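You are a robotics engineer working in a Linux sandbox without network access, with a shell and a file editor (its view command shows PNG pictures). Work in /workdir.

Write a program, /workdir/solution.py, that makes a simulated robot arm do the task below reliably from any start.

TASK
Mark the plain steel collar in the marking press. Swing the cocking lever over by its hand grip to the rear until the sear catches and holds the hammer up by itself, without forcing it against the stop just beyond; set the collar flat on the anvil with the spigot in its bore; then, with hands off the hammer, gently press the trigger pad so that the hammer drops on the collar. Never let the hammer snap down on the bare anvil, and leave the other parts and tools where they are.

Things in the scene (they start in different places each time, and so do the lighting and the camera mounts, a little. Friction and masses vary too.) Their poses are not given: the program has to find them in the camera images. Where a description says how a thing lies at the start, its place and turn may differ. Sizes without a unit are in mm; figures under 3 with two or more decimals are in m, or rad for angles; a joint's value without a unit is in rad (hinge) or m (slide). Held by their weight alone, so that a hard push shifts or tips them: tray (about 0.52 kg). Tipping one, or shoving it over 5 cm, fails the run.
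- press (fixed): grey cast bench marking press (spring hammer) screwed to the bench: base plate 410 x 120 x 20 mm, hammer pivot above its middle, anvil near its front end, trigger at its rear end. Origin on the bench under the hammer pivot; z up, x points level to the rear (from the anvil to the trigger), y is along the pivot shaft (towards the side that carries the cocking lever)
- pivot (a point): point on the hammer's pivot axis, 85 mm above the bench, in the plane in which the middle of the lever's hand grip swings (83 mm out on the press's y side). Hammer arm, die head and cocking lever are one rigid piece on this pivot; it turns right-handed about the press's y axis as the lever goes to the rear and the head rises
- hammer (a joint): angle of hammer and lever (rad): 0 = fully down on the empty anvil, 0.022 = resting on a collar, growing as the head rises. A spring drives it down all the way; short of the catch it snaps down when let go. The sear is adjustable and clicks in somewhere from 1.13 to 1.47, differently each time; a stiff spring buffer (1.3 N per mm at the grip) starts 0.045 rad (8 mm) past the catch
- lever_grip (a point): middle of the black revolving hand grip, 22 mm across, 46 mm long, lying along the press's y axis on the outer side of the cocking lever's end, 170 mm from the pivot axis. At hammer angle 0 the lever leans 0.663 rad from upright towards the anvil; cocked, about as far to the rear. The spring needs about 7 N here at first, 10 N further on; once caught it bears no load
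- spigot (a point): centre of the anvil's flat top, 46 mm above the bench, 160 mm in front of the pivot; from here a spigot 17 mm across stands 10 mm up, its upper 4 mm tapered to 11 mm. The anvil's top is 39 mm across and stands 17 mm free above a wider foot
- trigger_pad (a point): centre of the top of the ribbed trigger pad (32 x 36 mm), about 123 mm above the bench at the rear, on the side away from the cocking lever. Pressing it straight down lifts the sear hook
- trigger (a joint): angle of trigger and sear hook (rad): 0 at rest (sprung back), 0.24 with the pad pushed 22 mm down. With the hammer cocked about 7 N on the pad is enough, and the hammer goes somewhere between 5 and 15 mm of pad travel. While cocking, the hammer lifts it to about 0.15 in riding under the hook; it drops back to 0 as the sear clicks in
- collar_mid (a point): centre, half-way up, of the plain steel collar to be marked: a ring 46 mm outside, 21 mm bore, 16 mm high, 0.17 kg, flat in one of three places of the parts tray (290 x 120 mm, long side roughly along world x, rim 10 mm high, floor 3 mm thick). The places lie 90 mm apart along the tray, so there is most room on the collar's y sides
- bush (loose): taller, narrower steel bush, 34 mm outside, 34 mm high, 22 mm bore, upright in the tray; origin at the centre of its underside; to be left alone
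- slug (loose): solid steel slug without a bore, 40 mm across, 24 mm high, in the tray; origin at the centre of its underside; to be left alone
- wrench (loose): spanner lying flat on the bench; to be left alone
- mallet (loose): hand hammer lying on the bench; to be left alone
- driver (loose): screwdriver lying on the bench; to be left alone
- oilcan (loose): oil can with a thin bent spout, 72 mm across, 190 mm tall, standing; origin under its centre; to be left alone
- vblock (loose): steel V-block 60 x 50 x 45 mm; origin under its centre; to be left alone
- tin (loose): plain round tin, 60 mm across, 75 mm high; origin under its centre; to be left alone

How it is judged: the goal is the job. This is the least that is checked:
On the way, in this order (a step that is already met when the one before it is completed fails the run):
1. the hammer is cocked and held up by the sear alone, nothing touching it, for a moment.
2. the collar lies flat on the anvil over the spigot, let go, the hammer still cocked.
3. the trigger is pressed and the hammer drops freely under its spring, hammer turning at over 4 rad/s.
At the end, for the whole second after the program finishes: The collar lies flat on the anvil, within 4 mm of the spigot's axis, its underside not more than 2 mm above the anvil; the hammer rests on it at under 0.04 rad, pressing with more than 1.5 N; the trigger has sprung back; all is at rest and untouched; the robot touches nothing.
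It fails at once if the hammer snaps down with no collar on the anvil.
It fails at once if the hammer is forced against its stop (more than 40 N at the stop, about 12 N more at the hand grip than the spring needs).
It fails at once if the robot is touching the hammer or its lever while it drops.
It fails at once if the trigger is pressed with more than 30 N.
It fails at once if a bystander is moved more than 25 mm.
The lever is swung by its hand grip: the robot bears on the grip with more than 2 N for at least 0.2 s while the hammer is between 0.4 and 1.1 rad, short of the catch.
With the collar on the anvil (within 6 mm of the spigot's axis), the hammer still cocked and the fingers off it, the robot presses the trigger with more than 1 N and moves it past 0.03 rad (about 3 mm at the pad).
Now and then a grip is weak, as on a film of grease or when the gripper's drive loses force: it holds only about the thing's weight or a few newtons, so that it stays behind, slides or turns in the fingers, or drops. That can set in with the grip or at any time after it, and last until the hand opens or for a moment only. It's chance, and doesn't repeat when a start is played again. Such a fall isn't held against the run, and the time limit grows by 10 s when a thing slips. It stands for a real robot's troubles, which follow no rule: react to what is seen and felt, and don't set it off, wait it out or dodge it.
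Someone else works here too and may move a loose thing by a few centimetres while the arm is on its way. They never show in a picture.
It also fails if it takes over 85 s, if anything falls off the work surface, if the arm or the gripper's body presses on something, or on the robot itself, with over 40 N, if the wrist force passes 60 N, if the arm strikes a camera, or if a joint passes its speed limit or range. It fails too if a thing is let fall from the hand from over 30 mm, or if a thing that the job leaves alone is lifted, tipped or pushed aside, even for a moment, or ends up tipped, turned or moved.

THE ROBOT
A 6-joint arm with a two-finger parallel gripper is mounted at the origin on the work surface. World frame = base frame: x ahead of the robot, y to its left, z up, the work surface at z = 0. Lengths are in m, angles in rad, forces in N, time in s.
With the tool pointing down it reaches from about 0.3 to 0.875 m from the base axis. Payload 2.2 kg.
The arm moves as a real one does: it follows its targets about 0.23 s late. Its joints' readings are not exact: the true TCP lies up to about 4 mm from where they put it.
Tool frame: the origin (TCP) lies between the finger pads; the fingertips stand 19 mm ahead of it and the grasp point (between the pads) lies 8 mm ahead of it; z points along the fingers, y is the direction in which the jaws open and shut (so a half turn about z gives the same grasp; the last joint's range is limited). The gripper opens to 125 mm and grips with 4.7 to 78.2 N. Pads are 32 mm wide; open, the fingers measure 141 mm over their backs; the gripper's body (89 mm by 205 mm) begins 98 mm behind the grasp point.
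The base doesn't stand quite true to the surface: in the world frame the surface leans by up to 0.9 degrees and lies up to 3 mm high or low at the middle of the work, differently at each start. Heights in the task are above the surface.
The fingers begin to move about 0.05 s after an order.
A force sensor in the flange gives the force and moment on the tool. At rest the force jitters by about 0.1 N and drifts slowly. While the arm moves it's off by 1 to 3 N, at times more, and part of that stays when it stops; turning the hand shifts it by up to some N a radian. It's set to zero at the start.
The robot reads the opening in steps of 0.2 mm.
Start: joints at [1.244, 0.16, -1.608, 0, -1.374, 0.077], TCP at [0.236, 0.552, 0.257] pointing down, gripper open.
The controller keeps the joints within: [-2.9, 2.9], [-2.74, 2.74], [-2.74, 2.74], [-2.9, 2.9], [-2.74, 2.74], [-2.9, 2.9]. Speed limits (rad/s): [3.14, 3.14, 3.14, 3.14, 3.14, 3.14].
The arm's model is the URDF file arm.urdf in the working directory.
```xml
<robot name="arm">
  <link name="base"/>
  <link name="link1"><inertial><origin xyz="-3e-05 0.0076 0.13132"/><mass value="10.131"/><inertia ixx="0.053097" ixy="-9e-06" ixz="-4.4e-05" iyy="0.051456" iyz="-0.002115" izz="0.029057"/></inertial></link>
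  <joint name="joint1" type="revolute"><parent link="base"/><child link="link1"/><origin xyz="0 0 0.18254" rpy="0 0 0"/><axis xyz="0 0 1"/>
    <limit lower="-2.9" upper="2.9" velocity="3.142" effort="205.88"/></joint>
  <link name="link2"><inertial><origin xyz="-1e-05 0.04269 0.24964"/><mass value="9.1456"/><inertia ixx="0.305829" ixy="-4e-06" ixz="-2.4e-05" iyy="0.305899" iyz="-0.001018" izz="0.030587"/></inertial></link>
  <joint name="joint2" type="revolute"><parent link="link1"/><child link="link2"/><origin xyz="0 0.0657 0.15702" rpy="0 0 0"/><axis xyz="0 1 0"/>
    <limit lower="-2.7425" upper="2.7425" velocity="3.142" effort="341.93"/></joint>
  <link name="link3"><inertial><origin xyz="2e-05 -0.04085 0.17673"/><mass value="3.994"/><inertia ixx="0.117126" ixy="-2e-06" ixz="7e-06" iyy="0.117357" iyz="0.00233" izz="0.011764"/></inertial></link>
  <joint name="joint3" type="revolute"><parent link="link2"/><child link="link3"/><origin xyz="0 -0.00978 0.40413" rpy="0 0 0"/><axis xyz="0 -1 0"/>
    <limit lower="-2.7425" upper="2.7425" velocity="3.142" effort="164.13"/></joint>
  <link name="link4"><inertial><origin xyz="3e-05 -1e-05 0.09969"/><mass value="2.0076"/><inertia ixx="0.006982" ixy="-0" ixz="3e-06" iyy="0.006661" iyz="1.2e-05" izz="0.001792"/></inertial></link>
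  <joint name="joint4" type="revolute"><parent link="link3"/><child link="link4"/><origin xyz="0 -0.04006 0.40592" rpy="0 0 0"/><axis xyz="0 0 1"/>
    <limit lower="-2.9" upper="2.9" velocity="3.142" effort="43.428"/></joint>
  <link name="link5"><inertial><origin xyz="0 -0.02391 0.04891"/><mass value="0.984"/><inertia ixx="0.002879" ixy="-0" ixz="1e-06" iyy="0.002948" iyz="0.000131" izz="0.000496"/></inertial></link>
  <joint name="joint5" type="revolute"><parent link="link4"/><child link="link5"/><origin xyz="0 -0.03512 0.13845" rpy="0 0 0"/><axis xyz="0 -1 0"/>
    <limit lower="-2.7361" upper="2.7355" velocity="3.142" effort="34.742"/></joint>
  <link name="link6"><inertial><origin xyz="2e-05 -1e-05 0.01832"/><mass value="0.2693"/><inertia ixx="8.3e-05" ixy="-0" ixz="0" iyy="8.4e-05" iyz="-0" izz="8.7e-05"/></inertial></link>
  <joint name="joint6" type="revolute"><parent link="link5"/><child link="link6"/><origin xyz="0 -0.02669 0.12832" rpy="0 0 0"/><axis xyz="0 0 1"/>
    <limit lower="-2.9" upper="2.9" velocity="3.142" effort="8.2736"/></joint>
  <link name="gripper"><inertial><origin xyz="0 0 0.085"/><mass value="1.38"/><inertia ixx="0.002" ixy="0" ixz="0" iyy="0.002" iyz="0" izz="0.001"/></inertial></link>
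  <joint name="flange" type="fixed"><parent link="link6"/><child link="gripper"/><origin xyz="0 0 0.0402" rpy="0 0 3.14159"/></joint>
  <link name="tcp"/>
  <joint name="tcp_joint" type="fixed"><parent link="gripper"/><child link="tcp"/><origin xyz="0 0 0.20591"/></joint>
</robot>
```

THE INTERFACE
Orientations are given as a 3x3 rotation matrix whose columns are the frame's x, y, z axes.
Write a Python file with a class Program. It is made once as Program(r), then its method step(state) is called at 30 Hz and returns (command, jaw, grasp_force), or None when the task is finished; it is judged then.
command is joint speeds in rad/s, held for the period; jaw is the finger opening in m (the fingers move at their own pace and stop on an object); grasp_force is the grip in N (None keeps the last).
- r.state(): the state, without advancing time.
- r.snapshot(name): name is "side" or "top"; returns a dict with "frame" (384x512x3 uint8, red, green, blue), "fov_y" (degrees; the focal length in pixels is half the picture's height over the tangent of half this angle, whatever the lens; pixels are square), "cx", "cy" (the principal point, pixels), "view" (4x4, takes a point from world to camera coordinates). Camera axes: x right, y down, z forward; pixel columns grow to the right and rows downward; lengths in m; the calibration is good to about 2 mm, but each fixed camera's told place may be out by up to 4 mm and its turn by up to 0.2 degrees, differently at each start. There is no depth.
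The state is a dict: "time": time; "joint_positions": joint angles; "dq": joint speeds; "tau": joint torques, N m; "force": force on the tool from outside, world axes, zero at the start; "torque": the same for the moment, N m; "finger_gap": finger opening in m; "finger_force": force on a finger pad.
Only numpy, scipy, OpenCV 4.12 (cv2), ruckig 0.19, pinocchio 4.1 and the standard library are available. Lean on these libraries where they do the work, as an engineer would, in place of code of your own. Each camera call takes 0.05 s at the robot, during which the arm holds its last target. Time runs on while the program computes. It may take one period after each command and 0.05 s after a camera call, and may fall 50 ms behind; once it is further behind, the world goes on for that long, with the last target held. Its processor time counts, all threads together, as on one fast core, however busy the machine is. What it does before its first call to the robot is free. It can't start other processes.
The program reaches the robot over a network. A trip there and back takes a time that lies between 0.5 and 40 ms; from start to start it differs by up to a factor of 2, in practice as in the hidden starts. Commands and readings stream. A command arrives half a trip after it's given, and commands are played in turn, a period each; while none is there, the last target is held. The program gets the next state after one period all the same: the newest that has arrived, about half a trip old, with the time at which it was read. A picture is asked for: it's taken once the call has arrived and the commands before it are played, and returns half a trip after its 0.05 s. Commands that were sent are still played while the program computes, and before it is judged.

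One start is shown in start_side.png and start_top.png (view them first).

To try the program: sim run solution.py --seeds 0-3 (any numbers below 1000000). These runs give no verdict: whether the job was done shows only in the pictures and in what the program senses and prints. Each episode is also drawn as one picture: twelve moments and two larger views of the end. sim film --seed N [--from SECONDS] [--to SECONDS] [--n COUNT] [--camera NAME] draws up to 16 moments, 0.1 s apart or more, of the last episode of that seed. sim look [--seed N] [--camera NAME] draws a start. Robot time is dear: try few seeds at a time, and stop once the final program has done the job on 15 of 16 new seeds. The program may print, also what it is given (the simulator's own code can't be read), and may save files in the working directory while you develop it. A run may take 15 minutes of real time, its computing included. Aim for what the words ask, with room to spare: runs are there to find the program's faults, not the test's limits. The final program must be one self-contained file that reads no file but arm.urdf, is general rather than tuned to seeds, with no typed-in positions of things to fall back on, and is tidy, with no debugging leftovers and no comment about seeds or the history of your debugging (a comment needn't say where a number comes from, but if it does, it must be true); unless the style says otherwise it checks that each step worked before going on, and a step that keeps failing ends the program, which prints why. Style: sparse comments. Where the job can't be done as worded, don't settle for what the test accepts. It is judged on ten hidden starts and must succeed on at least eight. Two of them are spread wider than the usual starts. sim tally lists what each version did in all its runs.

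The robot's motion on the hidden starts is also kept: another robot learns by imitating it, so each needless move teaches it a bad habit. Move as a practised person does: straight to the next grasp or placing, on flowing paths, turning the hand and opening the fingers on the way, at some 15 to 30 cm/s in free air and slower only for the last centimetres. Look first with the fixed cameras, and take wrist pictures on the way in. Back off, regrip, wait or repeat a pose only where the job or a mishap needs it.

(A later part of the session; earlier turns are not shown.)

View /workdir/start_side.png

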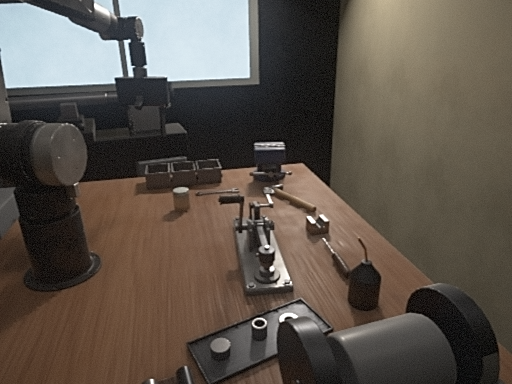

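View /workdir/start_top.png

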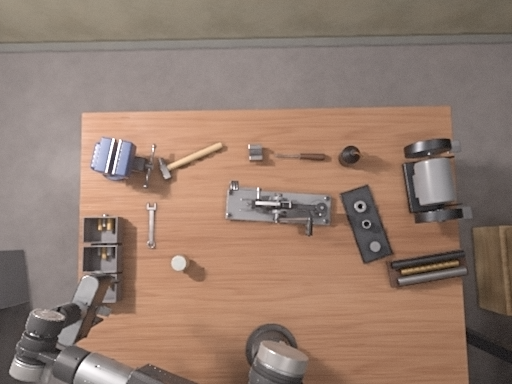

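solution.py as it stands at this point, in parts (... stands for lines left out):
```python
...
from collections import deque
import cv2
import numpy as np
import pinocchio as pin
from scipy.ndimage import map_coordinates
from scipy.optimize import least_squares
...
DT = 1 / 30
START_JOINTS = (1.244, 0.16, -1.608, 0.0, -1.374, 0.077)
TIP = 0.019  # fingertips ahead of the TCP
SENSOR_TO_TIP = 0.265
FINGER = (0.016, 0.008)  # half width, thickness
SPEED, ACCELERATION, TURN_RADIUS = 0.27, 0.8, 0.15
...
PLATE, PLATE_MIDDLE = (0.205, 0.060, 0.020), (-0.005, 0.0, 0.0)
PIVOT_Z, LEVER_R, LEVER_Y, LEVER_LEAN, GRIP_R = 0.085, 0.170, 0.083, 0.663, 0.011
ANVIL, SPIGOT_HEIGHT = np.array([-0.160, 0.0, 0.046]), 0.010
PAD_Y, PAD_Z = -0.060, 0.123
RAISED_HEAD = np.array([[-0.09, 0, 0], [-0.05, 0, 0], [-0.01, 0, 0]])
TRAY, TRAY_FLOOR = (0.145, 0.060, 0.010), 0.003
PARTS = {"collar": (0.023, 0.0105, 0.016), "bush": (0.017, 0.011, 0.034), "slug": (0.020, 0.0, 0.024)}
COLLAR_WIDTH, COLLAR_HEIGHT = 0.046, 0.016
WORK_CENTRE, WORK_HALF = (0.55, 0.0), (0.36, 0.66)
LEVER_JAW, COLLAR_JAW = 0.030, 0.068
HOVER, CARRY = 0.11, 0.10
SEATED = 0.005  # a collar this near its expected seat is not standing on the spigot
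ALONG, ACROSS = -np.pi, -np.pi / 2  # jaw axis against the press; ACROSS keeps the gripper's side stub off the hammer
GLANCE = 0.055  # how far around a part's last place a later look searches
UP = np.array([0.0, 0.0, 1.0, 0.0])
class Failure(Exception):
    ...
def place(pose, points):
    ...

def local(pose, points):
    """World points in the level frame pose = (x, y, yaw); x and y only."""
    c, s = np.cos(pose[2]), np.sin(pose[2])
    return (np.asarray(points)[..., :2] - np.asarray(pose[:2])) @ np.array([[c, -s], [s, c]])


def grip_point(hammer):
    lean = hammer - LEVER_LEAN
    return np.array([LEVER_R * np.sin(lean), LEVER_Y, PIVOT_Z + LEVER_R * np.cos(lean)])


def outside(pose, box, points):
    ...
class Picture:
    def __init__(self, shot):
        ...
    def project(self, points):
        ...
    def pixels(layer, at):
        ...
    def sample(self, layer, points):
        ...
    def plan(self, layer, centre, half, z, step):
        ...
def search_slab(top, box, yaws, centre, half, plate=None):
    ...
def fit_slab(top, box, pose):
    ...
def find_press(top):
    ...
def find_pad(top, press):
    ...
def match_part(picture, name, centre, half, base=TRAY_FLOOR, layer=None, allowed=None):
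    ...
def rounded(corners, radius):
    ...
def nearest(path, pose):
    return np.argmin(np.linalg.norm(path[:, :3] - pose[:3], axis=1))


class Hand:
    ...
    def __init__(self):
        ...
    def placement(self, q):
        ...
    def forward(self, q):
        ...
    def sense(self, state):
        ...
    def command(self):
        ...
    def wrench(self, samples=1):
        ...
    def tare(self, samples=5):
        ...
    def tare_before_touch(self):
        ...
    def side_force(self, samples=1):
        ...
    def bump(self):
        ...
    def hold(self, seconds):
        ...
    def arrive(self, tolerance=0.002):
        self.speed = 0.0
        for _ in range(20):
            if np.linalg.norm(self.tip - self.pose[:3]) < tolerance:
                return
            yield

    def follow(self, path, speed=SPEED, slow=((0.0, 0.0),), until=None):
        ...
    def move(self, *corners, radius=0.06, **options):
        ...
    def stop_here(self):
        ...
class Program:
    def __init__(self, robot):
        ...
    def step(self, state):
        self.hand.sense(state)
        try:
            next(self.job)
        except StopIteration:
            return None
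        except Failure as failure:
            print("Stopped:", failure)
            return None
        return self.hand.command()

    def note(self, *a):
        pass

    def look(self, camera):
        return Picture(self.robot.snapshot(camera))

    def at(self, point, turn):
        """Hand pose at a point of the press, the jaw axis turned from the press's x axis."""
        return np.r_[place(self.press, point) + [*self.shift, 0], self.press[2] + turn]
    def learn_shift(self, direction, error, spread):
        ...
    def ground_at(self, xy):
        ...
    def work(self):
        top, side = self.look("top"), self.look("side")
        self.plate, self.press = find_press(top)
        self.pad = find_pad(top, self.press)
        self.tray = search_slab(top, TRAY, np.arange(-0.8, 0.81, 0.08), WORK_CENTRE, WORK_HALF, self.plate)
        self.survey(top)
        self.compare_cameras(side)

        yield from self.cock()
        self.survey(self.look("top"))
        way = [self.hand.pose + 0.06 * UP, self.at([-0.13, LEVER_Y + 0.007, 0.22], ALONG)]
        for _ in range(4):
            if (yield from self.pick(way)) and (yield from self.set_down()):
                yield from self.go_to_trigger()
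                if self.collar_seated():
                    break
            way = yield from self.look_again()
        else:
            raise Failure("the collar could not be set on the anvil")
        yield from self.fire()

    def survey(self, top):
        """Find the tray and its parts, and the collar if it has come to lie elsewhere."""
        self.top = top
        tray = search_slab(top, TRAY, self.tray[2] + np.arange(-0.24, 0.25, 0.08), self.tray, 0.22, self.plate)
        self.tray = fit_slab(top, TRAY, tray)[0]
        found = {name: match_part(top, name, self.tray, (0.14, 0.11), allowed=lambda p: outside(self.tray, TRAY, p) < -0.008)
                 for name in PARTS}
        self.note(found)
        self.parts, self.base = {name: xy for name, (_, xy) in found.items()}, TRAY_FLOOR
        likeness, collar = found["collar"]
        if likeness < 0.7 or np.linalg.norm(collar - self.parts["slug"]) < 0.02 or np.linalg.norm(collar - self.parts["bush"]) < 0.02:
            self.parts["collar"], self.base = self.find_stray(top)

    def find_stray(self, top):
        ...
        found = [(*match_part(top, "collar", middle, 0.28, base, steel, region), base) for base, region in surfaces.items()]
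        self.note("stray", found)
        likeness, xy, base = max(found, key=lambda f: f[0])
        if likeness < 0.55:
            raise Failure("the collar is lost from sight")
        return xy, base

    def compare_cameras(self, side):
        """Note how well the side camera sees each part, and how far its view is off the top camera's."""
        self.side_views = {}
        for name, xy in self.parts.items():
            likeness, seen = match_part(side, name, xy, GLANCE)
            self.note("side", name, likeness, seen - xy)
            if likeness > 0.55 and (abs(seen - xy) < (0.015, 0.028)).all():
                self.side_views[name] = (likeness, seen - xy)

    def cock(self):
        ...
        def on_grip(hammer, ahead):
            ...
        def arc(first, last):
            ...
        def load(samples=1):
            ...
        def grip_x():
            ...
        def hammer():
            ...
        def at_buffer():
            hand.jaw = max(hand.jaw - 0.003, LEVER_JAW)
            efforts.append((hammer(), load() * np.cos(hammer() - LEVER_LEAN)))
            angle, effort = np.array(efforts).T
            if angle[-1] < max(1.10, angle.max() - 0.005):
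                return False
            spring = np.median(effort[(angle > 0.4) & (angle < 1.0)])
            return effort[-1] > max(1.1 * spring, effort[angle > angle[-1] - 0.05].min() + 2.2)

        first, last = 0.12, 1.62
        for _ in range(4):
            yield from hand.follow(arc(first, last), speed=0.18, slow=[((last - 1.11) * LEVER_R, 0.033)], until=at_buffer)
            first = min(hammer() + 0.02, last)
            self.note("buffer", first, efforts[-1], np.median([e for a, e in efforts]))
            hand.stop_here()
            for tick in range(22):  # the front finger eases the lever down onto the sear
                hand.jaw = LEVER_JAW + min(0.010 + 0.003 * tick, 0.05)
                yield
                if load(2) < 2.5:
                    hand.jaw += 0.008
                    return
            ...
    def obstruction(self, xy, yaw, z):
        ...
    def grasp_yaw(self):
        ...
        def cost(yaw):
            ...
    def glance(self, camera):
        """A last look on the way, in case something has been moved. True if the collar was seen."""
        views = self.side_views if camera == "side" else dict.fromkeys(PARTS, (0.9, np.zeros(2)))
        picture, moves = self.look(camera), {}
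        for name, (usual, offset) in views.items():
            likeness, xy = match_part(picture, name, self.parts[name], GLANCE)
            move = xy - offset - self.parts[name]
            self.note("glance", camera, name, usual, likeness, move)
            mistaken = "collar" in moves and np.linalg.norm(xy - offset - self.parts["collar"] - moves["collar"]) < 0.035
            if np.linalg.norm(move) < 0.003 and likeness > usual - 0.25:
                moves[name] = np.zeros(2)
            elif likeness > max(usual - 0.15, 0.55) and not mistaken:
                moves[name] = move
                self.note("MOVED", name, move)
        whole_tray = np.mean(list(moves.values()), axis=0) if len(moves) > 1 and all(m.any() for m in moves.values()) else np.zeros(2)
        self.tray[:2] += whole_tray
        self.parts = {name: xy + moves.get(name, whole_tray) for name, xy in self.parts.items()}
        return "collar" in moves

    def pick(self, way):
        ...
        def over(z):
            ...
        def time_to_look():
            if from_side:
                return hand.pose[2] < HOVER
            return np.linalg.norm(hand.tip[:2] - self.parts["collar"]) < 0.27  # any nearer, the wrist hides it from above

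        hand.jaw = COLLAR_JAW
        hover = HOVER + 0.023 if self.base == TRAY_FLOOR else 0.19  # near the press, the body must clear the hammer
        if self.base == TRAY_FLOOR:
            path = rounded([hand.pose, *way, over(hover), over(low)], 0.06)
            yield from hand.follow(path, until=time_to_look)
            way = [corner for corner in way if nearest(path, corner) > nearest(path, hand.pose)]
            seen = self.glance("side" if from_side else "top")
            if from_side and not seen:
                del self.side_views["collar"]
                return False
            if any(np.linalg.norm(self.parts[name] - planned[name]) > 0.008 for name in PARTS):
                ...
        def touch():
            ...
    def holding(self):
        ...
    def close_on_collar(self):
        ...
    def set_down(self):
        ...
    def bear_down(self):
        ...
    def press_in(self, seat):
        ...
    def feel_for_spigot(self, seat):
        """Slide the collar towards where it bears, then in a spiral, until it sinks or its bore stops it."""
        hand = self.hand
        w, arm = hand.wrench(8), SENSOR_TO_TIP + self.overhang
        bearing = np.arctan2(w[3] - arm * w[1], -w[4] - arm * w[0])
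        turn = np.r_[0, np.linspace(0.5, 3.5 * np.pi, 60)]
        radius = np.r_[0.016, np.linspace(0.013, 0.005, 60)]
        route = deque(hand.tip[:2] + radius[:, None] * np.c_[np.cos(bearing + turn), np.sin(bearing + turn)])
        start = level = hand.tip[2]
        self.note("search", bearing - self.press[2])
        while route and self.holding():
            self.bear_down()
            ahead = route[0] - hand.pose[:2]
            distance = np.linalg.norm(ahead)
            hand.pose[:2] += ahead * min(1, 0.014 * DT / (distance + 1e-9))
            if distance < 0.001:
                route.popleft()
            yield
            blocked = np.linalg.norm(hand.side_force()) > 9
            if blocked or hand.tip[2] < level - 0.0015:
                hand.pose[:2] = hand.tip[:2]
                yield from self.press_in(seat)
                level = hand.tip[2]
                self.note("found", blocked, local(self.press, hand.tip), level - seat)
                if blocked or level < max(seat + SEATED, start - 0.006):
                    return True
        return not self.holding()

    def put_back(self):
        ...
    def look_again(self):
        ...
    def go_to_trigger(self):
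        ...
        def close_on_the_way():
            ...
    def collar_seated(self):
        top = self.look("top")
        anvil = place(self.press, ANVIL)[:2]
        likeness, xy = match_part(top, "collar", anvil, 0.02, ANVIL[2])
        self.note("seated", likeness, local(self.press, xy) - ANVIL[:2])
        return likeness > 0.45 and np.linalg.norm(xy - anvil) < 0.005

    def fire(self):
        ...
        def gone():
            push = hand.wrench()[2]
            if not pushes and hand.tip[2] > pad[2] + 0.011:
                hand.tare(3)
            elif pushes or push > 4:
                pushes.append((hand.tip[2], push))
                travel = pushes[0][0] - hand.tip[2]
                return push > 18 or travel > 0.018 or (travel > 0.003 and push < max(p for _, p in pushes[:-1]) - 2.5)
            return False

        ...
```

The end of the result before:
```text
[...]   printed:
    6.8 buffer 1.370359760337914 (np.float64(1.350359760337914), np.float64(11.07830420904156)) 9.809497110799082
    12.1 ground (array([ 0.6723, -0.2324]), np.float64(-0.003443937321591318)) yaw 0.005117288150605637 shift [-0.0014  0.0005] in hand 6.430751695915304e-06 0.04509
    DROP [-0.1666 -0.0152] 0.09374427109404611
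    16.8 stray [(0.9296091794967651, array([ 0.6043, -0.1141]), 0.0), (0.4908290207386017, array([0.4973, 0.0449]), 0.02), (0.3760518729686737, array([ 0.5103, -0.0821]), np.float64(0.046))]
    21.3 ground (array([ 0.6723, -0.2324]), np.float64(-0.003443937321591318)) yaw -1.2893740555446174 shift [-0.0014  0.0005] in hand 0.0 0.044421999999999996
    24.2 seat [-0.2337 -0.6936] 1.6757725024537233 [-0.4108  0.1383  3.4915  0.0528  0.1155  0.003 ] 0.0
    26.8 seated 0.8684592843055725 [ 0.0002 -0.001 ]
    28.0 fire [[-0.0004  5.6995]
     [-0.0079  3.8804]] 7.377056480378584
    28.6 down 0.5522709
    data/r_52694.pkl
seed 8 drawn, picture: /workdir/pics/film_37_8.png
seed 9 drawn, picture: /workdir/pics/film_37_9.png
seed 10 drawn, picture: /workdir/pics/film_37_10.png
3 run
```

```bash
cd /workdir; mkdir -p looks; for s in $(seq 500 559); do f=$(sim look --seed $s --camera top | sed 's/picture: //'); mv $f looks/$s.png; done
cat > dev/tv2.py <<'E'
import pickle,sys,glob; sys.path.insert(0,'.')
from solution import *
base=pickle.load(open('data/s2.pkl','rb'))['top']
def second(top,box,yaws,pose,plate=None):
    step=.006;plan,cells=top.plan(top.grey,WORK_CENTRE,WORK_HALF,box[2],step)
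    if plate is not None: plan[outside(plate,PLATE,cells)<.005]=0
    n=int(np.hypot(*box[:2])/step)+5;w=step*np.dstack(np.meshgrid(np.arange(-n,n+1),np.arange(-n,n+1)));S=-1
    for y in yaws:
        d=outside((0,0,y),box,w);b,r=d<-.003,(d>.004)&(d<.022);S=np.maximum(S,cv2.filter2D(plan,-1,(b/b.sum()-r/r.sum()).astype(np.float32)))
    m=S.max();S[np.linalg.norm(cells-pose[:2],axis=-1)<.15]=-1;return m,S.max(),*cells.reshape(-1,2)[S.argmax()]
R=[]
for f in sorted(glob.glob('looks/*.png')):
    top=Picture(dict(base,frame=cv2.imread(f)[...,::-1]))
    plate,press=find_press(top);ag=fit_slab(top,PLATE,plate)[1];pad=find_pad(top,press)
    tray=search_slab(top,TRAY,np.arange(-.8,.81,.08),WORK_CENTRE,WORK_HALF,plate);tray,at=fit_slab(top,TRAY,tray)
    m={n:match_part(top,n,tray,(.14,.11),allowed=lambda p:outside(tray,TRAY,p)<-.008) for n in PARTS}
    d=[np.linalg.norm(m[a][1]-m[b][1]) for a,b in(('collar','bush'),('collar','slug'),('bush','slug'))]
    sl=np.linalg.norm(match_part(top,'collar',m['bush'][1],.01)[0]),match_part(top,'collar',m['slug'][1],.01)[0]
    R.append([*press,ag,pad[0],*second(top,PLATE,np.arange(0,np.pi,.08),plate)[:2],*tray,at,*second(top,TRAY,np.arange(-.8,.81,.08),tray,plate),*[v[0] for v in m.values()],min(d),*sl])
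R=np.array(R)
for n,c in zip('px py pyaw agree pad ps ps2 tx ty tyaw tagree ts ts2 x2 y2 collar bush slug mind c_on_bush c_on_slug'.split(),R.T): print(n,np.round([c.min(),np.median(c),c.max()],3))
E
python3 dev/tv2.py
```

```text
px [0.486 0.567 0.674]
py [-0.08   0.067  0.208]
pyaw [1.332 1.583 1.846]
agree [0.702 0.821 0.881]
pad [0.161 0.172 0.182]
ps [0.849 0.904 0.933]
ps2 [0.606 0.681 0.745]
tx [0.409 0.527 0.677]
ty [-0.469 -0.323 -0.203]
tyaw [-0.589  0.024  0.579]
tagree [0.859 1.    1.   ]
ts [0.87  0.958 0.98 ]
ts2 [0.47  0.531 0.785]
x2 [0.34  0.598 0.7  ]
y2 [-0.66  -0.636  0.66 ]
collar [0.915 0.944 0.959]
bush [0.747 0.869 0.906]
slug [0.945 0.972 0.986]
mind [0.068 0.083 0.097]
c_on_bush [0.563 0.639 0.714]
c_on_slug [0.608 0.701 0.757]
```

```bash
cd /workdir; python3 - <<'E'
import re
s=open('solution.py').read()
def rep(a,b):
    global s
    assert s.count(a)==1,(s.count(a),a)
    s=s.replace(a,b)
def between(a,b,new):
    global s
    i=s.index(a); j=s.index(b,i) if b else len(s)
    s=s[:i]+new+s[j:]
between("        found = {name: match_part","    def compare_cameras",'''
        def in_tray(*taken):
            return lambda p: np.all([outside(self.tray, TRAY, p) < -0.008] + [apart(p, xy) > 0.03 for xy in taken], axis=0)

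        def find(name, *taken):
            return match_part(top, name, self.tray, (0.15, 0.12), allowed=in_tray(*taken))

        slug = find("slug")[1]
        likeness, collar = find("collar", slug)
        if likeness > 0.82:
            bush, self.base = find("bush", slug, collar)[1], TRAY_FLOOR
        else:
            bush = find("bush", slug)[1]
            collar, self.base = self.find_stray(top, in_tray(slug, bush))
        self.parts = {"collar": collar, "bush": bush, "slug": slug}

    def find_stray(self, top, in_tray):
        """Place and underside height of a collar that may lie in the tray, on the bench, the plate or the anvil."""
        anvil = place(self.press, ANVIL)[:2]
        surfaces = {TRAY_FLOOR: in_tray,
                    0.0: lambda p: (outside(self.plate, PLATE, p) > 0) & (outside(self.tray, TRAY, p) > -0.008),
                    PLATE[2]: lambda p: (outside(self.plate, PLATE, p) < 0) & (apart(p, anvil) > 0.025),
                    ANVIL[2]: lambda p: apart(p, anvil) < 0.025}
        middle, steel = (anvil + self.tray[:2]) / 2, top.light - top.warmth
        found = [(*match_part(top, "collar", middle, 0.28, base, steel, region), base) for base, region in surfaces.items()]
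        likeness, xy, base = max(found, key=lambda f: f[0])
        if likeness < 0.55:
            raise Failure("the collar is lost from sight")
        return xy, base

''')
rep('''def grip_point(''','''def apart(a, b):
    return np.linalg.norm(a - b, axis=-1)


def grip_point(''')
rep('''                self.note("MOVED", name, move)
''','''                print(f"The {name} has been moved by {1000 * np.linalg.norm(move):.0f} mm")
''')
rep('''    def note(self, *a):
        pass

''','')
s=re.sub(r'^ *self\.note\(.*\n','',s,flags=re.M)
rep("np.linalg.norm(xy - anvil) < 0.005","apart(xy, anvil) < 0.006")
rep("np.linalg.norm(xy - offset - self.parts[\"collar\"] - moves[\"collar\"])","apart(xy - offset, self.parts[\"collar\"] + moves[\"collar\"])")
rep("np.linalg.norm(hand.tip[:2] - self.parts[\"collar\"])","apart(hand.tip[:2], self.parts[\"collar\"])")
rep("np.linalg.norm(self.parts[name] - planned[name])","apart(self.parts[name], planned[name])")
rep("np.linalg.norm(path[:, :3] - pose[:3], axis=1)","apart(path[:, :3], pose[:3])")
rep("np.linalg.norm(self.tip - self.pose[:3])","apart(self.tip, self.pose[:3])")
rep("if not pushes and hand.tip[2] > pad[2] + 0.011:","if not pushes and hand.tip[2] > pad[2] + 0.011 and hand.pad_force < 0.1:")
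rep("elif pushes or push > 4:","elif pushes or push > 4 or hand.pad_force > 2:")
rep('''        except StopIteration:
            return None''','''        except StopIteration:
            print("Done: the hammer has dropped on the collar")
            return None''')
between("        for _ in range(4):\n            if (yield from self.pick","        yield from self.fire()",'''        for tries_left in reversed(range(4)):
            trouble = yield from self.load_press(way)
            if trouble is None:
                break
            if not tries_left:
                raise Failure(trouble)
            print(f"Trying again: {trouble}")
            way = yield from self.look_again()
''')
rep('''    def survey(self, top):''','''    def load_press(self, way):
        """Bring the collar onto the anvil and the hand over the trigger; gives what went wrong, if anything."""
        if not (yield from self.pick(way)):
            return "the collar was not where it was last seen"
        if not (yield from self.set_down()):
            return "the collar slipped or would not go over the spigot"
        yield from self.go_to_trigger()
        return None if self.collar_seated() else "the collar is not seen lying on the anvil"

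    def survey(self, top):''')
rep('''        w, arm = hand.wrench(8)''','''        print("The collar stands high; feeling for the spigot")
        w, arm = hand.wrench(8)''')
rep('''            if load(2) < 2.5:''','''            if load(2) < 2.5:''')
rep('''                    hand.jaw += 0.008
''','')
open('solution.py','w').write(s)
E
awk 'length>130' solution.py; sed -n '/^class Program/,$p' solution.py; sed -n 1,40p solution.py
```

```text
        whole_tray = np.mean(list(moves.values()), axis=0) if len(moves) > 1 and all(m.any() for m in moves.values()) else np.zeros(2)
        yield from hand.move(np.r_[hand.pose[:2], CARRY, hand.pose[3]], np.r_[self.nest[:2], CARRY, self.nest[3]], self.nest - 0.003 * UP,
                             radius=0.04, slow=[(0.025, 0.025)], until=lambda: hand.tip[2] < self.nest[2] + 0.025 and hand.bump() > 3)
class Program:
    def __init__(self, robot):
        self.hand = Hand()
        self.robot = robot
        self.shift, self.doubt = np.zeros(2), 0.004 ** 2 * np.eye(2)  # top camera's x, y to the arm's; covariance
        self.shift_felt = False
        self.ground = None  # a place and the bench's height there, as the arm felt it
        self.job = self.work()

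    def step(self, state):
        self.hand.sense(state)
        try:
            next(self.job)
        except StopIteration:
            print("Done: the hammer has dropped on the collar")
            return None
        except Failure as failure:
            print("Stopped:", failure)
            return None
        return self.hand.command()

    def look(self, camera):
        return Picture(self.robot.snapshot(camera))

    def at(self, point, turn):
        """Hand pose at a point of the press, the jaw axis turned from the press's x axis."""
        return np.r_[place(self.press, point) + [*self.shift, 0], self.press[2] + turn]

    def learn_shift(self, direction, error, spread):
        """Take in that a thing was felt `error` further along a direction than expected."""
        gain = self.doubt @ direction / (direction @ self.doubt @ direction + spread ** 2)
        self.shift = self.shift + gain * error
        self.doubt = self.doubt - np.outer(gain, direction @ self.doubt) + 0.001 ** 2 * np.eye(2)
        return gain * error

    def ground_at(self, xy):
        """Likeliest bench height at a place, given the one felt elsewhere and how little the bench is off and leans."""
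        felt_at, height = self.ground
        here, there = np.asarray(xy) - WORK_CENTRE, felt_at - WORK_CENTRE
        offset, lean = 0.0023 ** 2, 0.0075 ** 2
        return height * (offset + lean * here @ there) / (offset + lean * there @ there)

    def work(self):
        top, side = self.look("top"), self.look("side")
        self.plate, self.press = find_press(top)
        self.pad = find_pad(top, self.press)
        self.tray = search_slab(top, TRAY, np.arange(-0.8, 0.81, 0.08), WORK_CENTRE, WORK_HALF, self.plate)
        self.survey(top)
        self.compare_cameras(side)

        yield from self.cock()
        self.survey(self.look("top"))
        way = [self.hand.pose + 0.06 * UP, self.at([-0.13, LEVER_Y + 0.007, 0.22], ALONG)]
        for tries_left in reversed(range(4)):
            trouble = yield from self.load_press(way)
            if trouble is None:
                break
            if not tries_left:
                raise Failure(trouble)
            print(f"Trying again: {trouble}")
            way = yield from self.look_again()
        yield from self.fire()

    def load_press(self, way):
        """Bring the collar onto the anvil and the hand over the trigger; gives what went wrong, if anything."""
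        if not (yield from self.pick(way)):
            return "the collar was not where it was last seen"
        if not (yield from self.set_down()):
            return "the collar slipped or would not go over the spigot"
        yield from self.go_to_trigger()
        return None if self.collar_seated() else "the collar is not seen lying on the anvil"

    def survey(self, top):
        """Find the tray and its parts, and the collar if it has come to lie elsewhere."""
        self.top = top
        tray = search_slab(top, TRAY, self.tray[2] + np.arange(-0.24, 0.25, 0.08), self.tray, 0.22, self.plate)
        self.tray = fit_slab(top, TRAY, tray)[0]

        def in_tray(*taken):
            return lambda p: np.all([outside(self.tray, TRAY, p) < -0.008] + [apart(p, xy) > 0.03 for xy in taken], axis=0)

        def find(name, *taken):
            return match_part(top, name, self.tray, (0.15, 0.12), allowed=in_tray(*taken))

        slug = find("slug")[1]
        likeness, collar = find("collar", slug)
        if likeness > 0.82:
            bush, self.base = find("bush", slug, collar)[1], TRAY_FLOOR
        else:
            bush = find("bush", slug)[1]
            collar, self.base = self.find_stray(top, in_tray(slug, bush))
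        self.parts = {"collar": collar, "bush": bush, "slug": slug}

    def find_stray(self, top, in_tray):
        """Place and underside height of a collar that may lie in the tray, on the bench, the plate or the anvil."""
        anvil = place(self.press, ANVIL)[:2]
        surfaces = {TRAY_FLOOR: in_tray,
                    0.0: lambda p: (outside(self.plate, PLATE, p) > 0) & (outside(self.tray, TRAY, p) > -0.008),
                    PLATE[2]: lambda p: (outside(self.plate, PLATE, p) < 0) & (apart(p, anvil) > 0.025),
                    ANVIL[2]: lambda p: apart(p, anvil) < 0.025}
        middle, steel = (anvil + self.tray[:2]) / 2, top.light - top.warmth
        found = [(*match_part(top, "collar", middle, 0.28, base, steel, region), base) for base, region in surfaces.items()]
        likeness, xy, base = max(found, key=lambda f: f[0])
        if likeness < 0.55:
            raise Failure("the collar is lost from sight")
        return xy, base

    def compare_cameras(self, side):
        """Note how well the side camera sees each part, and how far its view is off the top camera's."""
        self.side_views = {}
        for name, xy in self.parts.items():
            likeness, seen = match_part(side, name, xy, GLANCE)
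            if likeness > 0.55 and (abs(seen - xy) < (0.015, 0.028)).all():
                self.side_views[name] = (likeness, seen - xy)

    def cock(self):
        """Swing the lever with its grip rolling loosely between the fingers, the front finger bearing on it."""
        hand = self.hand
        rear = place((0, 0, self.press[2]), [1, 0, 0])

        def on_grip(hammer, ahead):
            return self.at(grip_point(hammer) + [ahead, 0.007, -0.015], ALONG)

        def arc(first, last):
            give = 0.003  # of the arm under the spring's load
            return [hand.pose] + [on_grip(a, LEVER_JAW / 2 - GRIP_R + give) for a in np.linspace(first, last, 50)]

        def load(samples=1):
            return -hand.side_force(samples) @ rear

        def grip_x():
            return local(self.press, hand.tip[:2] - self.shift)[0] - hand.gap / 2 + GRIP_R

        def hammer():
            return LEVER_LEAN + np.arcsin(np.clip(grip_x() / LEVER_R, -1, 1))

        hand.jaw = 0.066
        yield from hand.move(on_grip(0, 0.007) + 0.08 * UP, on_grip(0, 0.007), radius=0.045)
        yield from hand.arrive(0.010)
        hand.tare(2)
        for _ in range(40):
            if hand.jaw > LEVER_JAW:
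                hand.jaw = max(hand.jaw - 0.003, LEVER_JAW)
            else:
                hand.pose[:3] += 0.03 * DT * rear
            yield
            if load() > 1.5:
                break
        else:
            raise Failure("the lever's grip was not felt")
        self.learn_shift(rear[:2], grip_x() - grip_point(0)[0], 0.001)

        efforts = []

        def at_buffer():
            hand.jaw = max(hand.jaw - 0.003, LEVER_JAW)
            efforts.append((hammer(), load() * np.cos(hammer() - LEVER_LEAN)))
            angle, effort = np.array(efforts).T
            if angle[-1] < max(1.10, angle.max() - 0.005):
                return False
            spring = np.median(effort[(angle > 0.4) & (angle < 1.0)])
            return effort[-1] > max(1.1 * spring, effort[angle > angle[-1] - 0.05].min() + 2.2)

        first, last = 0.12, 1.62
        for _ in range(4):
            yield from hand.follow(arc(first, last), speed=0.18, slow=[((last - 1.11) * LEVER_R, 0.033)], until=at_buffer)
            first = min(hammer() + 0.02, last)
            hand.stop_here()
            for tick in range(22):  # the front finger eases the lever down onto the sear
                hand.jaw = LEVER_JAW + min(0.010 + 0.003 * tick, 0.05)
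                yield
                if load(2) < 2.5:
                    return
            efforts[:] = [e for e in efforts if e[0] < 1.0 or e[0] > first - 0.07]
            while hand.gap > LEVER_JAW + 0.002 and hand.jaw > LEVER_JAW:
                hand.jaw = max(hand.jaw - 0.002, LEVER_JAW)
                yield
        yield from hand.follow(arc(first, -0.08), speed=0.1, slow=[(0.04, 0.03)])
        raise Failure("the sear does not catch; the hammer has been let down")

    def obstruction(self, xy, yaw, z):
        """Share of the gripper body's footprint, with a margin, that is covered by things other than press and tray."""
        top = self.top
        u, v = (a.ravel() for a in np.meshgrid(np.arange(-0.12, 0.121, 0.008), np.arange(-0.072, 0.05, 0.008)))
        body = (v > -0.05) | (abs(u) < 0.03)
        spots = place((*xy, yaw), np.c_[u, v, 0 * u][body])
        points = np.vstack([spots + [0, 0, 0.04], spots + [0, 0, z + 0.12]])
        below = top.eye + (points - top.eye) * (top.eye[2] - 0.01) / (top.eye[2] - points[:, 2:])
        unknown = (outside(self.tray, TRAY, below) > 0.008) & (outside(self.plate, PLATE, below) > 0.008)
        return np.mean(top.sample(top.grey, points) * unknown)

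    def grasp_yaw(self):
        """The turn of the hand that leaves room for fingers and body, and little turning afterwards."""
        collar, fingers = self.parts["collar"], (COLLAR_JAW / 2 + FINGER[1], FINGER[0])
        corners = [[a * fingers[0], b * fingers[1], 0] for a in (-1, -0.6, 0.6, 1) for b in (-1, 0, 1)]
        posts = [(self.parts[name], PARTS[name][0]) for name in ("bush", "slug")]
        if self.base < ANVIL[2]:
            posts.append((place(self.press, ANVIL), 0.02))

        def cost(yaw):
            frame = (*collar, yaw)
            tips = place(frame, corners)
            room = min(outside(frame, fingers, xy) - radius for xy, radius in posts)
            if self.base == TRAY_FLOOR:
                edge = -outside(self.tray, TRAY, tips).max() - 0.002
            else:
                edge = min(outside(self.tray, TRAY, tips).min(), outside(self.plate, PLATE, tips).min() + 5 * self.base)
            head = outside(frame, (0.103, 0.031), place(self.press, RAISED_HEAD)).min()
            return ((max(0, 0.020 - room) / 0.005) ** 2 + (max(0, 0.008 - edge) / 0.004) ** 2 + (max(0, 0.04 - head) / 0.003) ** 2
                    + 100 * self.obstruction(collar, yaw, self.base) + 0.3 * abs(yaw - self.press[2] - ACROSS))

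        most = np.arctan2(collar[1], collar[0]) + 1.2  # end of the last joint's range
        return min(np.arange(most - np.pi - 0.3, most, 0.12), key=cost)

    def glance(self, camera):
        """A last look on the way, in case something has been moved. True if the collar was seen."""
        views = self.side_views if camera == "side" else dict.fromkeys(PARTS, (0.9, np.zeros(2)))
        picture, moves = self.look(camera), {}
        for name, (usual, offset) in views.items():
            likeness, xy = match_part(picture, name, self.parts[name], GLANCE)
            move = xy - offset - self.parts[name]
            mistaken = "collar" in moves and apart(xy - offset, self.parts["collar"] + moves["collar"]) < 0.035
            if np.linalg.norm(move) < 0.003 and likeness > usual - 0.25:
                moves[name] = np.zeros(2)
            elif likeness > max(usual - 0.15, 0.55) and not mistaken:
                moves[name] = move
                print(f"The {name} has been moved by {1000 * np.linalg.norm(move):.0f} mm")
        whole_tray = np.mean(list(moves.values()), axis=0) if len(moves) > 1 and all(m.any() for m in moves.values()) else np.zeros(2)
        self.tray[:2] += whole_tray
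        self.parts = {name: xy + moves.get(name, whole_tray) for name, xy in self.parts.items()}
        return "collar" in moves

    def pick(self, way):
        hand = self.hand
        floor = self.base + (0.0 if self.ground is None else self.ground_at(self.parts["collar"]))
        low = floor - (0.015 if self.ground is None else 0.0 if self.base == ANVIL[2] else 0.008)
        yaw, planned = self.grasp_yaw(), self.parts
        from_side = self.base == TRAY_FLOOR and "collar" in self.side_views

        def over(z):
            return np.r_[self.parts["collar"] + self.shift, z, yaw]

        def time_to_look():
            if from_side:
                return hand.pose[2] < HOVER
            return apart(hand.tip[:2], self.parts["collar"]) < 0.27  # any nearer, the wrist hides it from above

        hand.jaw = COLLAR_JAW
        hover = HOVER + 0.023 if self.base == TRAY_FLOOR else 0.19  # near the press, the body must clear the hammer
        if self.base == TRAY_FLOOR:
            path = rounded([hand.pose, *way, over(hover), over(low)], 0.06)
            yield from hand.follow(path, until=time_to_look)
            way = [corner for corner in way if nearest(path, corner) > nearest(path, hand.pose)]
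            seen = self.glance("side" if from_side else "top")
            if from_side and not seen:
                del self.side_views["collar"]
                return False
            if any(apart(self.parts[name], planned[name]) > 0.008 for name in PARTS):
                yaw = self.grasp_yaw()
        slow = [(floor + 0.045 - low, 0.15 if from_side else 0.06), (floor + 0.008 - low, 0.022)]

        def touch():
            return hand.tip[2] < floor + 0.06 and hand.bump() > (2.5 if hand.tip[2] < floor + 0.014 else 5)

        corner = over(min(hover, hand.pose[2] - 0.02) if not way else hover)
        touched = yield from hand.move(*way, corner, over(low), slow=slow, radius=0.025 if from_side else 0.05, until=touch)
        if not touched:
            yield from hand.arrive(0.001)
        rest = hand.tip[2]
        if rest > floor + 0.011:
            hand.pose = np.r_[hand.tip + [0, 0, 0.015], yaw]
            return False
        if self.ground is None:
            self.ground = (hand.tip[:2], rest - self.base)
        hand.tare_before_touch()
        hand.pose = over(rest + (0.007 if touched else 0.003))
        yield from hand.hold(0.1)
        hand.pose = over(rest + 0.003)
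        yield from hand.hold(0.1)
        yield from self.close_on_collar()
        self.overhang = hand.tip[2] - rest  # of the collar below the fingertips
        if self.base != ANVIL[2]:
            self.nest = hand.pose.copy()
        return self.holding() and hand.gap < COLLAR_WIDTH + 0.002

    def holding(self):
        return self.hand.gap > COLLAR_WIDTH - 0.0035

    def close_on_collar(self):
        """Close slowly: the gap at which one finger first meets the collar tells how far off the hand is."""
        hand = self.hand
        axis = np.array([np.cos(hand.pose[3]), np.sin(hand.pose[3])])
        felt = []
        for _ in range(30):
            hand.jaw = max(hand.jaw - 0.002, 0.0)
            yield
            if hand.gap < COLLAR_WIDTH + 0.0005:
                break
            if hand.gap < COLLAR_JAW - 0.001 and hand.pad_force > 0.1:
                felt.append((hand.gap, hand.pad_force * hand.side_force()[:2] @ axis, (hand.tip - hand.pose[:3])[:2] @ axis))
        hand.jaw = 0.0
        yield from hand.hold(0.15)
        error = 0.0
        if felt:
            gap, side, sway = np.array(felt).T
            error = np.sign(side.sum()) * (gap[0] + 0.001 - COLLAR_WIDTH) / 2 + sway[0]
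        self.in_hand = 0.0  # the collar's offset across the pads
        if abs(hand.gap - COLLAR_WIDTH) < 0.003 and not self.shift_felt:
            self.in_hand = self.learn_shift(axis, error, 0.001) @ [-axis[1], axis[0]]
            self.shift_felt = True

    def set_down(self):
        hand = self.hand
        anvil = place(self.press, ANVIL)[:2]
        ground = self.ground_at(anvil)
        turn = ACROSS + min((0, -0.15, 0.15, -0.3, 0.3),
                            key=lambda t: 30 * self.obstruction(anvil, self.press[2] + ACROSS + t, ANVIL[2]) + abs(t))
        seat = self.at(ANVIL + self.in_hand * np.array([np.sin(turn), -np.cos(turn), 0]), turn) + (ground + self.overhang) * UP
        if (yield from hand.move(np.r_[hand.pose[:2], CARRY, hand.pose[3]], np.r_[seat[:2], CARRY, seat[3]], seat + 0.014 * UP,
                                 radius=0.04, slow=[(0.012, 0.05), (0.003, 0.02)], until=lambda: not self.holding())):
            yield from hand.hold(0.25)
            if hand.gap > 0.015:  # still pinched by an edge
                yield from self.put_back()
            return False
        yield from hand.arrive(0.004)
        hand.zero = np.median(hand.wrenches, axis=0)
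        if hand.wrench(3)[2] < 3:  # else the collar has sagged in the fingers and already bears
            hand.tare(3)
        yield from self.press_in(seat[2])
        if hand.tip[2] > seat[2] + SEATED and self.holding() and not (yield from self.feel_for_spigot(seat[2])):
            yield from self.put_back()
            return False
        if not self.holding():
            return False
        self.level = ground + np.clip(hand.tip[2] - seat[2], -0.003, 0.003)
        hand.jaw = COLLAR_JAW
        hand.stop_here()
        yield from hand.hold(0.1)
        return True

    def bear_down(self):
        """Keep the target a little below the hand: the arm's give turns that into a steady, light push."""
        hand = self.hand
        lead = np.interp(hand.wrench()[2], [1.0, 3.5, 20.0], [0.0045, 0.0012, -0.0012])
        hand.pose[2] = max(hand.pose[2] - 0.018 * DT, hand.tip[2] - lead)

    def press_in(self, seat):
        """Lower the collar, giving way sideways to the spigot's taper, until it stands still."""
        hand = self.hand
        heights = deque(maxlen=12)
        for _ in range(120):
            self.bear_down()
            side = hand.side_force()
            size = np.linalg.norm(side) + 1e-9
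            hand.pose[:3] += DT * side / size * np.clip(0.0025 * (size - 0.7), 0, 0.012)
            yield
            heights.append(hand.tip[2] if hand.wrench()[2] > 2.5 else np.nan)
            enough = 3 if hand.tip[2] < seat + SEATED else 12
            if len(heights) >= enough and np.ptp(list(heights)[-enough:]) < 0.0003:
                return
            if hand.tip[2] < seat - 0.008 or not self.holding():
                return

    def feel_for_spigot(self, seat):
        """Slide the collar towards where it bears, then in a spiral, until it sinks or its bore stops it."""
        hand = self.hand
        print("The collar stands high; feeling for the spigot")
        w, arm = hand.wrench(8), SENSOR_TO_TIP + self.overhang
        bearing = np.arctan2(w[3] - arm * w[1], -w[4] - arm * w[0])
        turn = np.r_[0, np.linspace(0.5, 3.5 * np.pi, 60)]
        radius = np.r_[0.016, np.linspace(0.013, 0.005, 60)]
        route = deque(hand.tip[:2] + radius[:, None] * np.c_[np.cos(bearing + turn), np.sin(bearing + turn)])
        start = level = hand.tip[2]
        while route and self.holding():
            self.bear_down()
            ahead = route[0] - hand.pose[:2]
            distance = np.linalg.norm(ahead)
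            hand.pose[:2] += ahead * min(1, 0.014 * DT / (distance + 1e-9))
            if distance < 0.001:
                route.popleft()
            yield
            blocked = np.linalg.norm(hand.side_force()) > 9
            if blocked or hand.tip[2] < level - 0.0015:
                hand.pose[:2] = hand.tip[:2]
                yield from self.press_in(seat)
                level = hand.tip[2]
                if blocked or level < max(seat + SEATED, start - 0.006):
                    return True
        return not self.holding()

    def put_back(self):
        """Set the collar down where it was picked up, to take a fresh hold of it."""
        hand = self.hand
        yield from hand.move(np.r_[hand.pose[:2], CARRY, hand.pose[3]], np.r_[self.nest[:2], CARRY, self.nest[3]], self.nest - 0.003 * UP,
                             radius=0.04, slow=[(0.025, 0.025)], until=lambda: hand.tip[2] < self.nest[2] + 0.025 and hand.bump() > 3)
        hand.stop_here()

    def look_again(self):
        """Draw the hand out of the top camera's view and find the collar anew; gives the way back."""
        hand = self.hand
        hand.jaw = COLLAR_JAW
        hand.speed = 0.0
        yield from hand.hold(0.2)
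        if local(self.press, hand.pose)[0] > 0:
            self.survey(self.look("top"))
            return [np.r_[hand.pose[:2], 0.21, hand.pose[3]], self.at([-0.2, -0.075, 0.21], ACROSS)]
        gate = self.at([-0.17, 0.13, 0.21], ALONG)
        yield from hand.move(np.r_[hand.pose[:2], 0.20, hand.pose[3]], gate, self.at([0.0, 0.17, 0.22], ALONG))
        yield from hand.arrive(0.02)
        self.survey(self.look("top"))
        return [gate]

    def go_to_trigger(self):
        hand = self.hand

        def close_on_the_way():
            if hand.tip[2] > 0.09:
                hand.jaw = 0.0

        self.pad_pose = self.at(self.pad, ACROSS - 0.6) + self.level * UP  # turned clear of the cocked lever
        yield from hand.move(hand.pose + 0.06 * UP, self.at([ANVIL[0], -0.07, 0.205], ACROSS), self.pad_pose + 0.08 * UP,
                             self.pad_pose + 0.014 * UP, radius=0.05, slow=[(0.002, 0.025)], until=close_on_the_way)

    def collar_seated(self):
        top = self.look("top")
        anvil = place(self.press, ANVIL)[:2]
        likeness, xy = match_part(top, "collar", anvil, 0.02, ANVIL[2])
        return likeness > 0.45 and apart(xy, anvil) < 0.006

    def fire(self):
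        """Press the pad until it gives way, then see that the lever is back at the front."""
        hand, pad = self.hand, self.pad_pose
        grip = place(self.press, grip_point(0.022) + np.linspace([0, 0.005, 0], [0, 0.02, 0], 6))
        pushes = []

        def gone():
            push = hand.wrench()[2]
            if not pushes and hand.tip[2] > pad[2] + 0.011 and hand.pad_force < 0.1:
                hand.tare(3)
            elif pushes or push > 4 or hand.pad_force > 2:
                pushes.append((hand.tip[2], push))
                travel = pushes[0][0] - hand.tip[2]
                return push > 18 or travel > 0.018 or (travel > 0.003 and push < max(p for _, p in pushes[:-1]) - 2.5)
            return False

        for _ in range(2):
            pushes.clear()
            yield from hand.move(pad - 0.036 * UP, speed=0.025, until=gone)
            hand.stop_here()
            yield from hand.move(pad + 0.025 * UP, speed=0.15)
            yield from hand.arrive(0.003)
            top = self.look("top")
            if top.sample(top.grey, grip).mean() > 0.1:
                return
        raise Failure("the trigger does not release the hammer")
"""Cock the marking press, set the collar on its anvil and press the trigger."""
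from collections import deque

import cv2
import numpy as np
import pinocchio as pin
from scipy.ndimage import map_coordinates
from scipy.optimize import least_squares

cv2.setNumThreads(1)

DT = 1 / 30
START_JOINTS = (1.244, 0.16, -1.608, 0.0, -1.374, 0.077)
TIP = 0.019  # fingertips ahead of the TCP
SENSOR_TO_TIP = 0.265
FINGER = (0.016, 0.008)  # half width, thickness
SPEED, ACCELERATION, TURN_RADIUS = 0.27, 0.8, 0.15

# Dimensions of the press, in its own frame; slabs are half length, half width, height.
PLATE, PLATE_MIDDLE = (0.205, 0.060, 0.020), (-0.005, 0.0, 0.0)
PIVOT_Z, LEVER_R, LEVER_Y, LEVER_LEAN, GRIP_R = 0.085, 0.170, 0.083, 0.663, 0.011
ANVIL, SPIGOT_HEIGHT = np.array([-0.160, 0.0, 0.046]), 0.010
PAD_Y, PAD_Z = -0.060, 0.123
RAISED_HEAD = np.array([[-0.09, 0, 0], [-0.05, 0, 0], [-0.01, 0, 0]])

TRAY, TRAY_FLOOR = (0.145, 0.060, 0.010), 0.003
PARTS = {"collar": (0.023, 0.0105, 0.016), "bush": (0.017, 0.011, 0.034), "slug": (0.020, 0.0, 0.024)}
COLLAR_WIDTH, COLLAR_HEIGHT = 0.046, 0.016
WORK_CENTRE, WORK_HALF = (0.55, 0.0), (0.36, 0.66)

LEVER_JAW, COLLAR_JAW = 0.030, 0.068
HOVER, CARRY = 0.11, 0.10
SEATED = 0.005  # a collar this near its expected seat is not standing on the spigot
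ALONG, ACROSS = -np.pi, -np.pi / 2  # jaw axis against the press; ACROSS keeps the gripper's side stub off the hammer
GLANCE = 0.055  # how far around a part's last place a later look searches
UP = np.array([0.0, 0.0, 1.0, 0.0])


class Failure(Exception):
    pass
```

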